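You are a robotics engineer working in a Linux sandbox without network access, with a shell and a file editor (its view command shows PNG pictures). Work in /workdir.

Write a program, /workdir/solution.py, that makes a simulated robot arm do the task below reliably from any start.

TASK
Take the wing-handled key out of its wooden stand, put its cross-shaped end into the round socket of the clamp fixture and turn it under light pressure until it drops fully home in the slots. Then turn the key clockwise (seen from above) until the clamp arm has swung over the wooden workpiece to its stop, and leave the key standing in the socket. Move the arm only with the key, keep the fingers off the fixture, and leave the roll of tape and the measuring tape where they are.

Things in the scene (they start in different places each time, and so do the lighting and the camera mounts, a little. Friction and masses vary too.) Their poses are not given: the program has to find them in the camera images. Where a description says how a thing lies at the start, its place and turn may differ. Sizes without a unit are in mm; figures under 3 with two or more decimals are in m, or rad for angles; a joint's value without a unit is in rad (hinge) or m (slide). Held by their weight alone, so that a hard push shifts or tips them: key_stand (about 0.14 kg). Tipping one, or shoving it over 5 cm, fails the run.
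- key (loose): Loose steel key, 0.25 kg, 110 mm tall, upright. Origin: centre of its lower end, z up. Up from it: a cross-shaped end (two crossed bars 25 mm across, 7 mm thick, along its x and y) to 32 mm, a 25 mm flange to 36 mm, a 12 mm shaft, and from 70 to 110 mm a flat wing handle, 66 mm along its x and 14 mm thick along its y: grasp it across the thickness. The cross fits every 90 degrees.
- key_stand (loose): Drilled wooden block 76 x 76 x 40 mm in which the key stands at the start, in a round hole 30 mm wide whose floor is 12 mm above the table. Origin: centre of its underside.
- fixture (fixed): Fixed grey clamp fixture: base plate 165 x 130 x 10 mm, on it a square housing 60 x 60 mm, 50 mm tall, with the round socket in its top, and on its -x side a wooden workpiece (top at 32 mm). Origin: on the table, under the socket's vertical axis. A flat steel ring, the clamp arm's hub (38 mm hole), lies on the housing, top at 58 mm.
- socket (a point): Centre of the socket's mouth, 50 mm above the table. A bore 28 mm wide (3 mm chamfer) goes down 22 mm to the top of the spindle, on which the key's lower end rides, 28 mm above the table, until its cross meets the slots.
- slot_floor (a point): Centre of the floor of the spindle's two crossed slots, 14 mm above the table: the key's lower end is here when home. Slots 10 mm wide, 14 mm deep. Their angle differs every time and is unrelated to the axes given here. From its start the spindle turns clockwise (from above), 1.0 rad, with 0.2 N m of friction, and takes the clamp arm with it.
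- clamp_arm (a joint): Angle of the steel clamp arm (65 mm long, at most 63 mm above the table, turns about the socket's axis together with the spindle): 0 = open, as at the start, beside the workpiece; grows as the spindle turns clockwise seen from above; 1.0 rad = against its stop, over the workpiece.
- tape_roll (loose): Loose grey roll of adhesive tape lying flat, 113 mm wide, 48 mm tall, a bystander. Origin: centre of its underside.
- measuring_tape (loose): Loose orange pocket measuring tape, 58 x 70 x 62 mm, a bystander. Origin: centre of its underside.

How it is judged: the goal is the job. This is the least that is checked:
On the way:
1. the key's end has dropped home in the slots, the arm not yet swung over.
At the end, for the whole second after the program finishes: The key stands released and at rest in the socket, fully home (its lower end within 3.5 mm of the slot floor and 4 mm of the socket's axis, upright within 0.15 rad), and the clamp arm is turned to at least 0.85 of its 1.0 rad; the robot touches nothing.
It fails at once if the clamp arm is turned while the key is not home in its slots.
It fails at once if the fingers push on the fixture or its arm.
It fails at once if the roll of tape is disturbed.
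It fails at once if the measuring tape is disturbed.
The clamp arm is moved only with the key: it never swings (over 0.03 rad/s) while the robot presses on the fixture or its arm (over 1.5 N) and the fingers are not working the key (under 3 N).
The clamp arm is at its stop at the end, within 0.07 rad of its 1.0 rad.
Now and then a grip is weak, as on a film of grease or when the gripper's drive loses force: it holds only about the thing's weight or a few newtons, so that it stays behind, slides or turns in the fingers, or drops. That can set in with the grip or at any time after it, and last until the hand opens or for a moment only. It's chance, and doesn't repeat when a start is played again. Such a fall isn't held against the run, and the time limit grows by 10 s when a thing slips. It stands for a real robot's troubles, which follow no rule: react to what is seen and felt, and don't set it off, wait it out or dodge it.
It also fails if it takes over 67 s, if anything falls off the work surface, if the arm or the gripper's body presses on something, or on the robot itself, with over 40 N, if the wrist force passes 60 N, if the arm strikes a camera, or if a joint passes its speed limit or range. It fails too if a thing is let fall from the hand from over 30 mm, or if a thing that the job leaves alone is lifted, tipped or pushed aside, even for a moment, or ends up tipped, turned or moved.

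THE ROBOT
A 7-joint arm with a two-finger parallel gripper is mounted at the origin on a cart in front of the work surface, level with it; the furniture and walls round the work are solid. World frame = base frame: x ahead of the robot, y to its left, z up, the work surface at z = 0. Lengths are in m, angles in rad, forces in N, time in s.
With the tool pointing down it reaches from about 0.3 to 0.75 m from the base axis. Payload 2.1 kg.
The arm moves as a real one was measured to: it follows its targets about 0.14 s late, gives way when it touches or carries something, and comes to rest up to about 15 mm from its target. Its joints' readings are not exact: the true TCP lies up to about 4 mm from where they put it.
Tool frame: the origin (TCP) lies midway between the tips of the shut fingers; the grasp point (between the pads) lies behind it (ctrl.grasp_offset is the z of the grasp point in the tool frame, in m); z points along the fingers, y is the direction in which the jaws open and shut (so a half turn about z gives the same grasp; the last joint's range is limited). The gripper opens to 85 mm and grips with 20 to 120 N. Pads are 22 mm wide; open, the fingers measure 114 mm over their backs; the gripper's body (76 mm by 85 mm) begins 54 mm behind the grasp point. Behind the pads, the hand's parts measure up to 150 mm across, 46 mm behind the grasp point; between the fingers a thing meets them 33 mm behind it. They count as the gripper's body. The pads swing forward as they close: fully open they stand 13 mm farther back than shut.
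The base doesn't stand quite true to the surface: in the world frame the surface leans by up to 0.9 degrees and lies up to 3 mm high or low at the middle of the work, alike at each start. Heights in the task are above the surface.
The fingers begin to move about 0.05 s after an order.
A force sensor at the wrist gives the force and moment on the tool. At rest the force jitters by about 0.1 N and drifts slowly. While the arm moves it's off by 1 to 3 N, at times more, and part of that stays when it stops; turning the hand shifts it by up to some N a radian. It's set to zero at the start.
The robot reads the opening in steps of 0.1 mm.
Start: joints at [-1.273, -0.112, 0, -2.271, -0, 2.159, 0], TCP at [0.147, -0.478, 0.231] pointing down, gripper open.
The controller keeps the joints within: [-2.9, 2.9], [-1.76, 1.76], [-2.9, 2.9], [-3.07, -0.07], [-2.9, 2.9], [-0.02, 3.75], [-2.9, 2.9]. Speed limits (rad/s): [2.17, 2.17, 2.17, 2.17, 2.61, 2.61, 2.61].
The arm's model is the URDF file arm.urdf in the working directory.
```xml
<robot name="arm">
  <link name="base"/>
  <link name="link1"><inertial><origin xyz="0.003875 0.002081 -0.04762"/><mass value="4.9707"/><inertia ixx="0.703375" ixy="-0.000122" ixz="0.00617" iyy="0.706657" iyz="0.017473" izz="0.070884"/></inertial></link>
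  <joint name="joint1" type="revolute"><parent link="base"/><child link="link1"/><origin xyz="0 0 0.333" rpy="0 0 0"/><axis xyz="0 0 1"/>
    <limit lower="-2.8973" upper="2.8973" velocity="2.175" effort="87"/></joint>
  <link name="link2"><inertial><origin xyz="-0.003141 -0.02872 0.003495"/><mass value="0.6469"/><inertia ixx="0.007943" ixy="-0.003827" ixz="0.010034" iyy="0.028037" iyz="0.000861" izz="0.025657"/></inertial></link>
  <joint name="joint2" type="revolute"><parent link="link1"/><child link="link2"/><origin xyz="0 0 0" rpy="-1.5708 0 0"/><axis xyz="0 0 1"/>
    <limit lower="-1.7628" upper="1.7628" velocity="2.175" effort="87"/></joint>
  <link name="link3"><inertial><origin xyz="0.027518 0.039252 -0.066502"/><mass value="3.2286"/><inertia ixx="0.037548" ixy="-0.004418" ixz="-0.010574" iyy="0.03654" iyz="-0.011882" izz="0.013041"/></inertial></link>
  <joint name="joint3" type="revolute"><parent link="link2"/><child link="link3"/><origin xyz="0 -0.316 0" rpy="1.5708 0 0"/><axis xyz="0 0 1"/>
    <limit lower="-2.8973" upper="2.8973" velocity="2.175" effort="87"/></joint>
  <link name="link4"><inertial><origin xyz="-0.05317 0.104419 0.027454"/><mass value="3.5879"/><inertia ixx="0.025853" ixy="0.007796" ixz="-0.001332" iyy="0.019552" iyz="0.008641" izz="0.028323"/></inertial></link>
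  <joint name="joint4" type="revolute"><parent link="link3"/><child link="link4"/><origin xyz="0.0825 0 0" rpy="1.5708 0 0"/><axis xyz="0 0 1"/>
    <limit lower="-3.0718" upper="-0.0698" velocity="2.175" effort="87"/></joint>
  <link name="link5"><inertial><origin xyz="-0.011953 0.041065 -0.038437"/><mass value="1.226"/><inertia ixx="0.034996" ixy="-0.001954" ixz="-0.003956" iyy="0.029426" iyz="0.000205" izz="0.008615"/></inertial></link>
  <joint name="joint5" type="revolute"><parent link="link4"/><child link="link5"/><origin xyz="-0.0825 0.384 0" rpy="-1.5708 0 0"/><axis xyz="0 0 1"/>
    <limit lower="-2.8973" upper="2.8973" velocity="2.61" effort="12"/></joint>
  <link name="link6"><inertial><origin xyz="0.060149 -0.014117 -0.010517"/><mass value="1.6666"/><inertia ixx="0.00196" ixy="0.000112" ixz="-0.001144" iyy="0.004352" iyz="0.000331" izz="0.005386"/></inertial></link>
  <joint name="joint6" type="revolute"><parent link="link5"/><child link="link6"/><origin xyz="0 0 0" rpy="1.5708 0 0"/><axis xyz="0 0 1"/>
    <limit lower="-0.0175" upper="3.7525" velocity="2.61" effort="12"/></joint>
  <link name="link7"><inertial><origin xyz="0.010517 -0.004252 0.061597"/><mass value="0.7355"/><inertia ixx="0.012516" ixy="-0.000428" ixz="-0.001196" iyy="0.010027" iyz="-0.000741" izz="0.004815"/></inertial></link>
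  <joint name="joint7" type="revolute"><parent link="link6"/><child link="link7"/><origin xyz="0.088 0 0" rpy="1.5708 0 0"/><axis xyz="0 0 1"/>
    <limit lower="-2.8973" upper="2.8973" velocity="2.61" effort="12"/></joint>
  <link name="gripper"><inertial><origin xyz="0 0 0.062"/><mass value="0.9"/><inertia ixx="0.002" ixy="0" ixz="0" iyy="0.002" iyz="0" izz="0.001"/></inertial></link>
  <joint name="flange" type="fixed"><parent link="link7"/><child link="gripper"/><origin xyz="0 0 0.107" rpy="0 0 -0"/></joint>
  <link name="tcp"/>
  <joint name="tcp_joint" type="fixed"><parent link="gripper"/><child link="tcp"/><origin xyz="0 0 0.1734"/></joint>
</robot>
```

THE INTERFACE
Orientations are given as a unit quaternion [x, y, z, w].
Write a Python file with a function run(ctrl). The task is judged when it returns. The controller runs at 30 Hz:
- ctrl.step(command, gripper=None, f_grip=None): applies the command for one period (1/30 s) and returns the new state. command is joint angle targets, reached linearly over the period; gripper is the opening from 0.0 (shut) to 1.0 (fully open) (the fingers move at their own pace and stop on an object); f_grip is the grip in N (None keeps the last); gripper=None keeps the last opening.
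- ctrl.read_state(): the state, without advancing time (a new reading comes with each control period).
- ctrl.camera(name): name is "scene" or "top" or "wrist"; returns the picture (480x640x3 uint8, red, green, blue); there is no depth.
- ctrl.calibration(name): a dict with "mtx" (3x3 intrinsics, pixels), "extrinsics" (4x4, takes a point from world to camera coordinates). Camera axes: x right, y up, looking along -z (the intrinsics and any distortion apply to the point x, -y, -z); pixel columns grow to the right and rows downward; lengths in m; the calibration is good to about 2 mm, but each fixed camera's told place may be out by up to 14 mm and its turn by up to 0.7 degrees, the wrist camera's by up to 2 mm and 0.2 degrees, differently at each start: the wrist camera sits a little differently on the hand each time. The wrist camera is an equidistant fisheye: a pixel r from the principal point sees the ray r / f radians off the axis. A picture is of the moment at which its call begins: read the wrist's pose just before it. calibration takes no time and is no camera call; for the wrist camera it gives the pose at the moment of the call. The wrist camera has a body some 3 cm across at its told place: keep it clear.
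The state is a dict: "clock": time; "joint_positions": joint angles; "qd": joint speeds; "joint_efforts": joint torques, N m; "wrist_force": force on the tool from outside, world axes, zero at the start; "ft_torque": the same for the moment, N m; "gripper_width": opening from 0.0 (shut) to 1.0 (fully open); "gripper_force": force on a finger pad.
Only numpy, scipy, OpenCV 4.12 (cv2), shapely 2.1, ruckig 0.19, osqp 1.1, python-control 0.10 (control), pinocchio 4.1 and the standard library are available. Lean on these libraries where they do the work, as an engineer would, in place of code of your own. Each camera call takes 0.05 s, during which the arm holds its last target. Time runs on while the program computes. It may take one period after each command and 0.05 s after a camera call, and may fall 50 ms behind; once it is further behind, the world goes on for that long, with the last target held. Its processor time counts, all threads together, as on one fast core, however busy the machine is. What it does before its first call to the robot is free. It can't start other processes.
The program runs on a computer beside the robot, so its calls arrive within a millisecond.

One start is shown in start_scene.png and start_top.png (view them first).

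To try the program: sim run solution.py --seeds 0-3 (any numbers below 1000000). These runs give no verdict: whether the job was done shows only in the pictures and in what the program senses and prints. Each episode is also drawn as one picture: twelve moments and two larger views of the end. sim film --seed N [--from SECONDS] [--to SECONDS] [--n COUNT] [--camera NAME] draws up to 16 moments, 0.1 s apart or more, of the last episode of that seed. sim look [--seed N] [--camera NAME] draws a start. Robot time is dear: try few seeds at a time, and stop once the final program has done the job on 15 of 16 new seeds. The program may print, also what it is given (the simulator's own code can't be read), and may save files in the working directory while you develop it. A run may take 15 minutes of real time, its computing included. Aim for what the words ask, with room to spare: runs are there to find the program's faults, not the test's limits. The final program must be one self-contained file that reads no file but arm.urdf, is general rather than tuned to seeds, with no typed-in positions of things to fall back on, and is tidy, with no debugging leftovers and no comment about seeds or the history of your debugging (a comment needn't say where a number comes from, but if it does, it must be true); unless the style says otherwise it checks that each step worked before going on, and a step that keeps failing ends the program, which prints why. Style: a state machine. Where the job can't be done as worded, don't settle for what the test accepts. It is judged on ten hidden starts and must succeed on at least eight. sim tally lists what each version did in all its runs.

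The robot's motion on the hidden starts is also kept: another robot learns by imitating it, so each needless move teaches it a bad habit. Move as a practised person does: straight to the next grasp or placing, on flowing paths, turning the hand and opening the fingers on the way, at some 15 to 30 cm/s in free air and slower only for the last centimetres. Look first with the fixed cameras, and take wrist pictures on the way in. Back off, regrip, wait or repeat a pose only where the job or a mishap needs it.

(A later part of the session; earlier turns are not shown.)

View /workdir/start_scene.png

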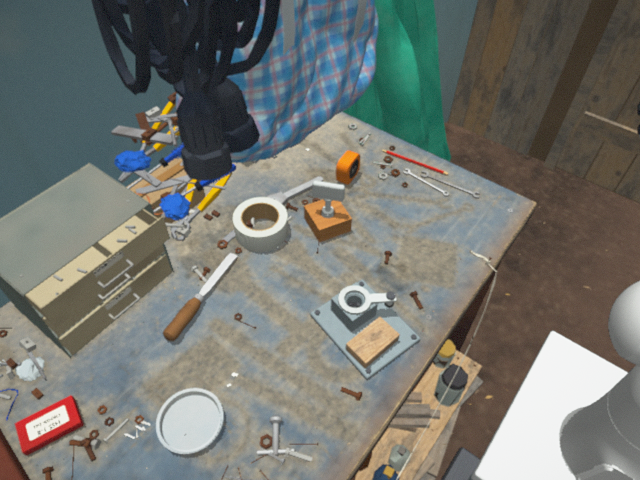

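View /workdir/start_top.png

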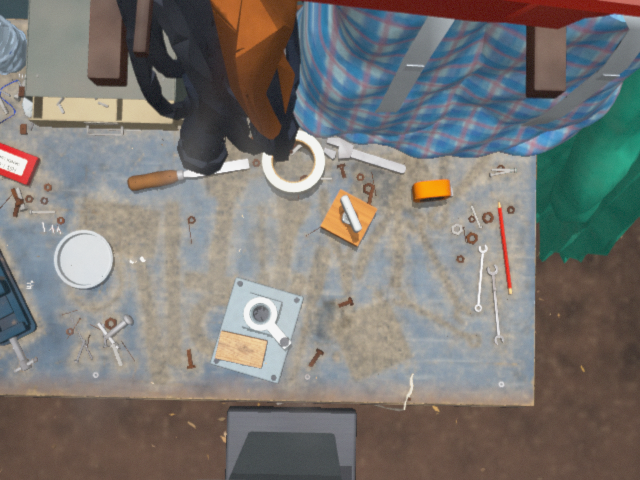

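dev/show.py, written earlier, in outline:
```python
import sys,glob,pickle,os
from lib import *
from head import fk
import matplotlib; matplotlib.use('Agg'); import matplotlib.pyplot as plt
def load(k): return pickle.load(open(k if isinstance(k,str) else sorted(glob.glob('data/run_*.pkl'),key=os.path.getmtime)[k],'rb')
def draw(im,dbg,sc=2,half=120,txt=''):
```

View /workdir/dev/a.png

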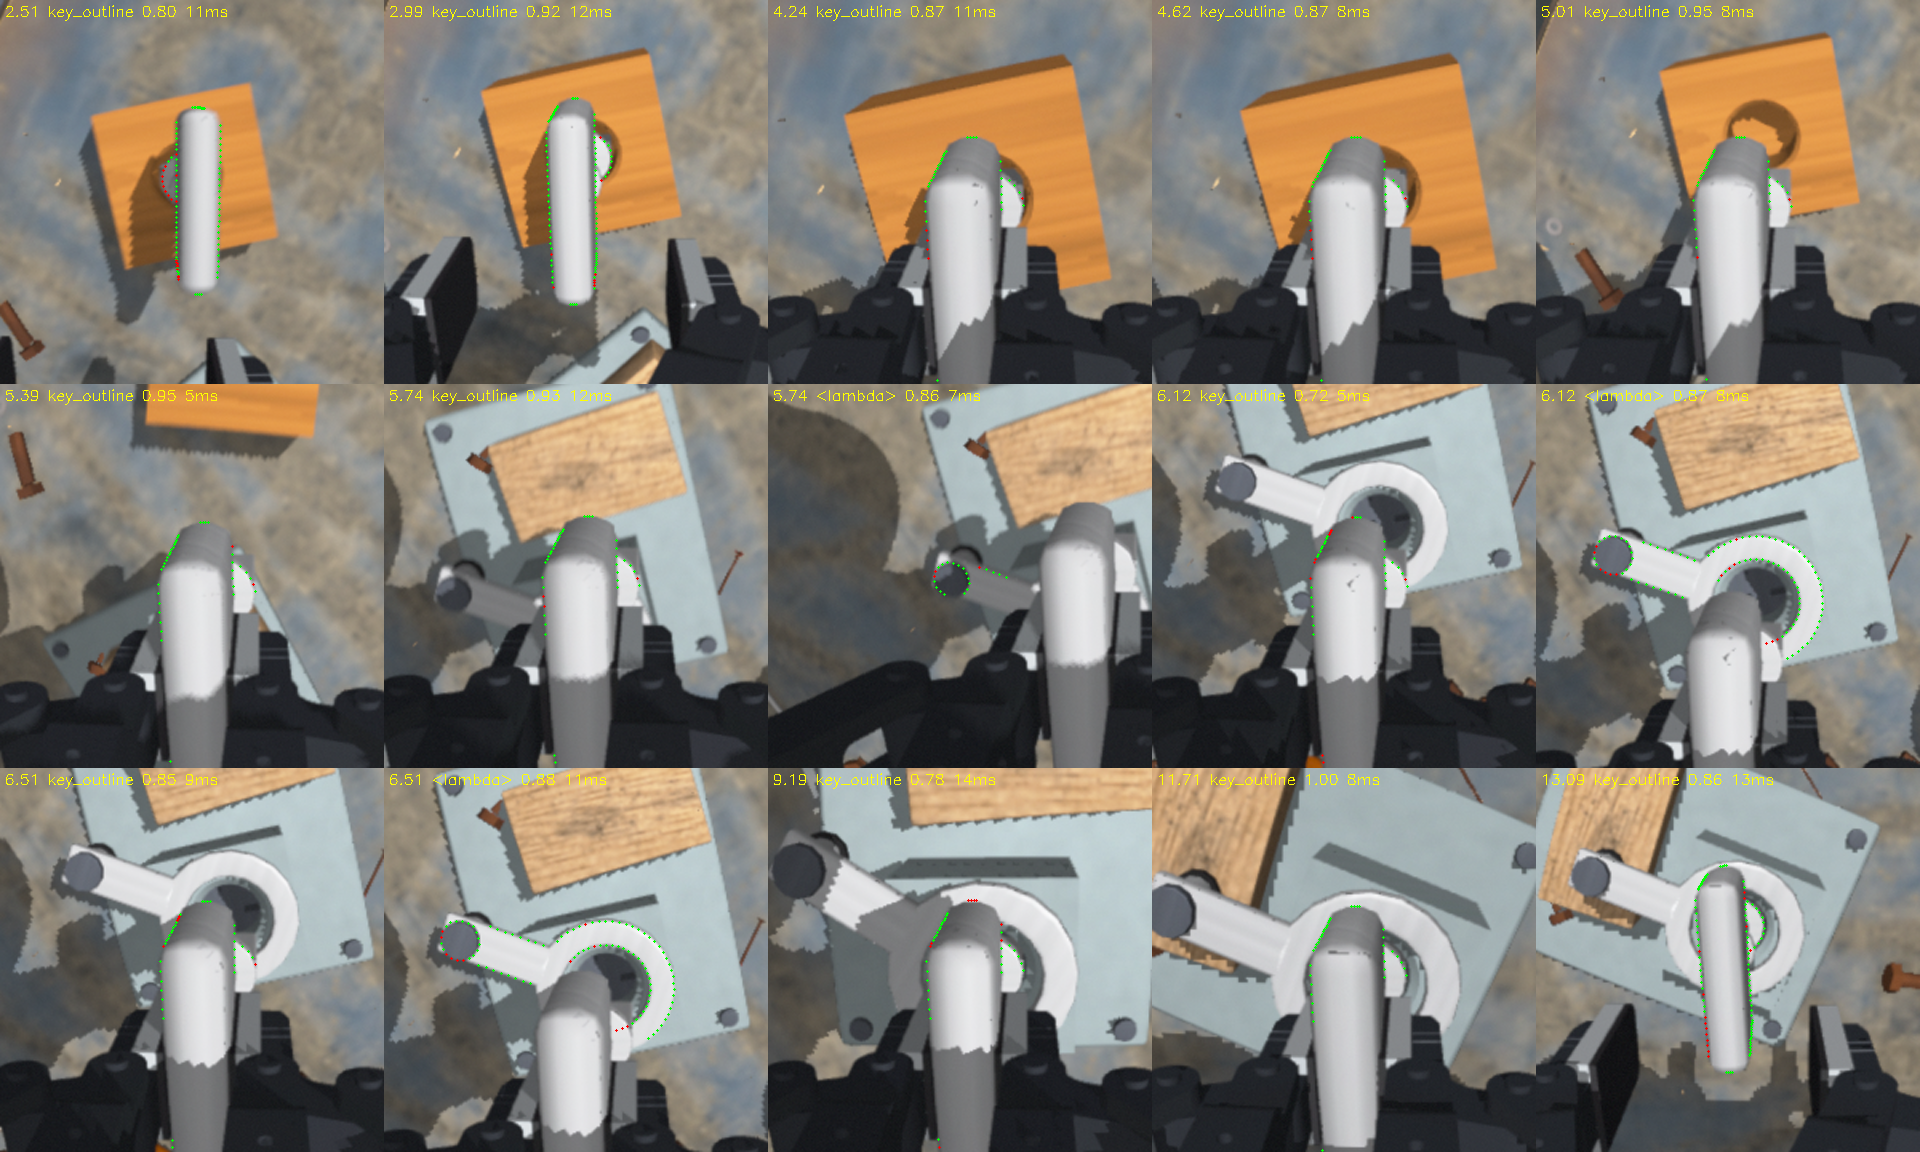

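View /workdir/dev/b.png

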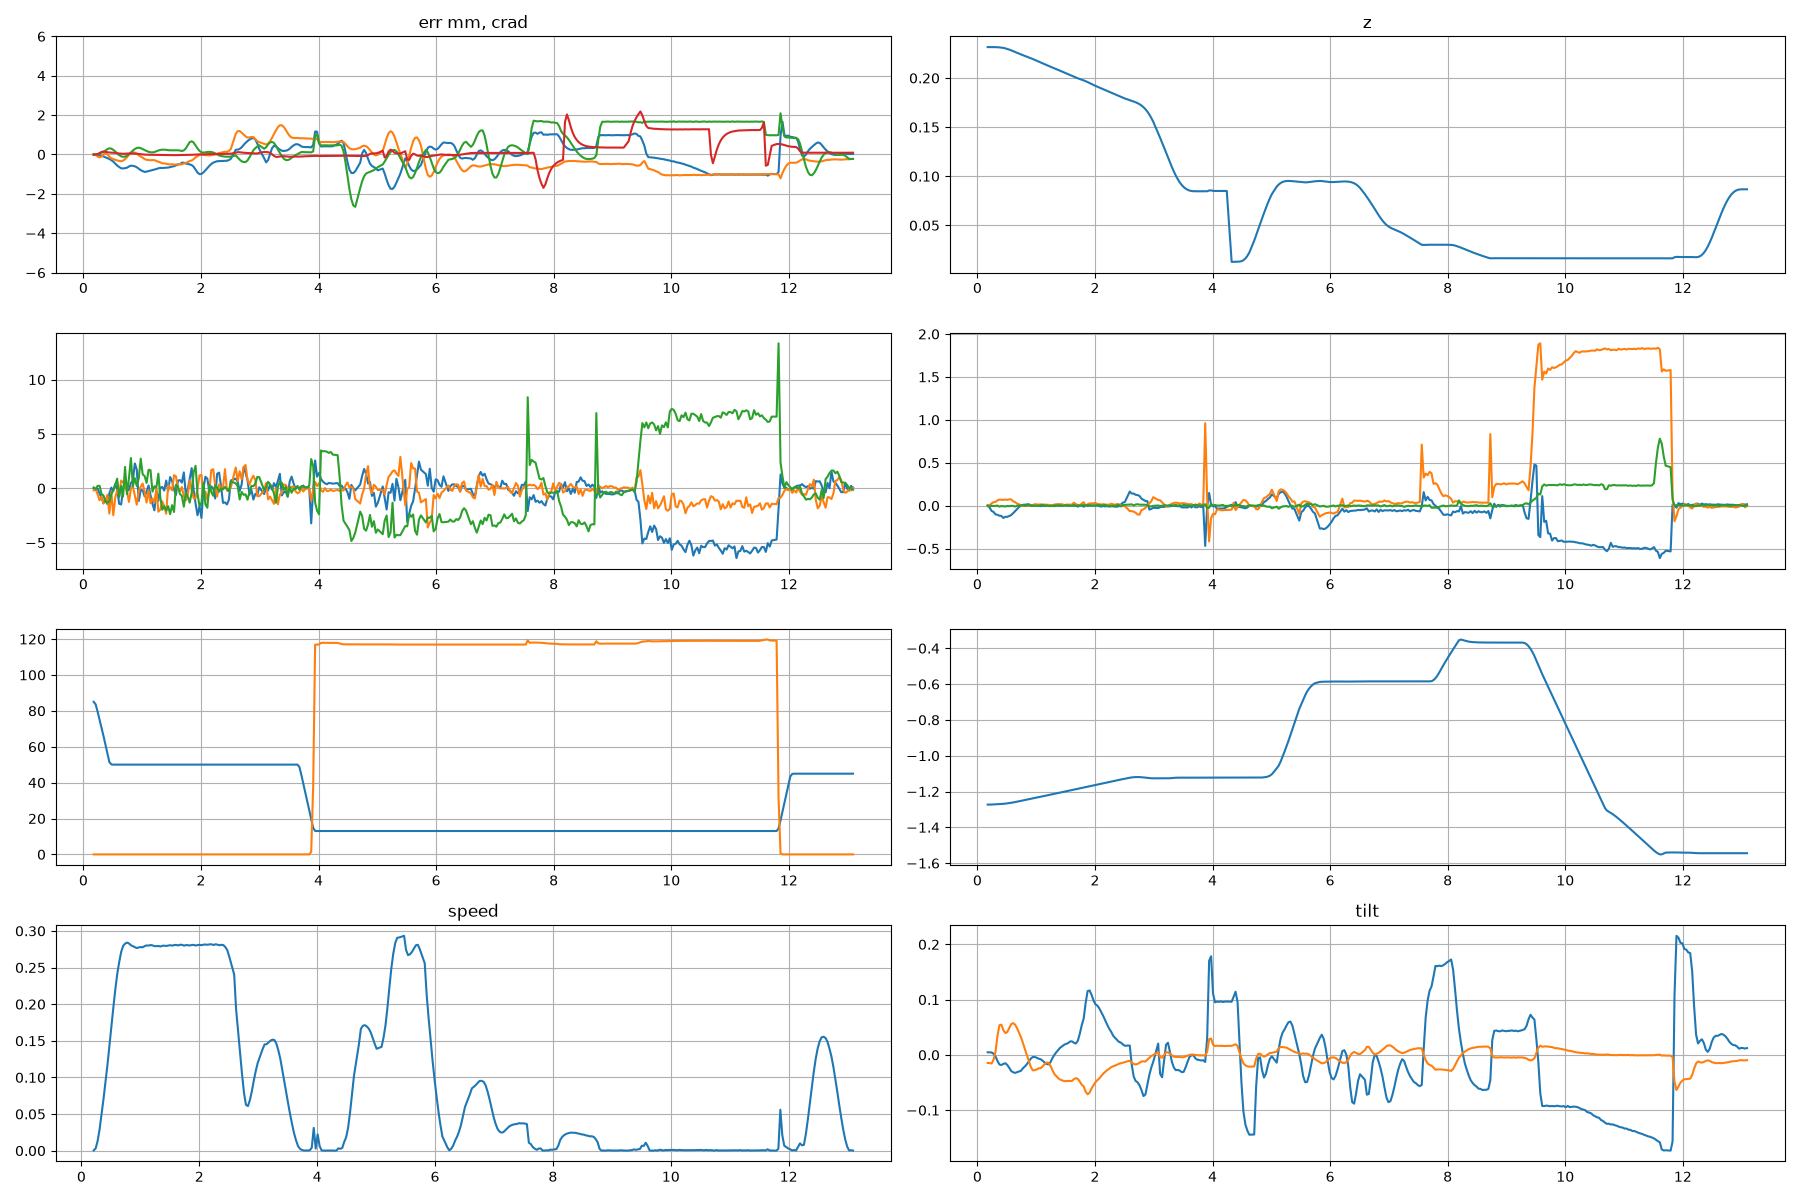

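```bash
cd /workdir; cat > dev/z2.py <<'E'
from show import *
d=load(-1);o=[]
for k in (3,8,11):
    im=d['pics'][k][1][190:430,190:380]
    o.append(cv2.resize((255*(im/255.)**.7).astype('u1'),None,fx=3.4,fy=3.4,interpolation=cv2.INTER_CUBIC))
cv2.imwrite('dev/a.png',np.hstack(o)[...,::-1])
E
python3 dev/z2.py
```

View /workdir/dev/a.png

View /workdir/pics/film_28_2.png

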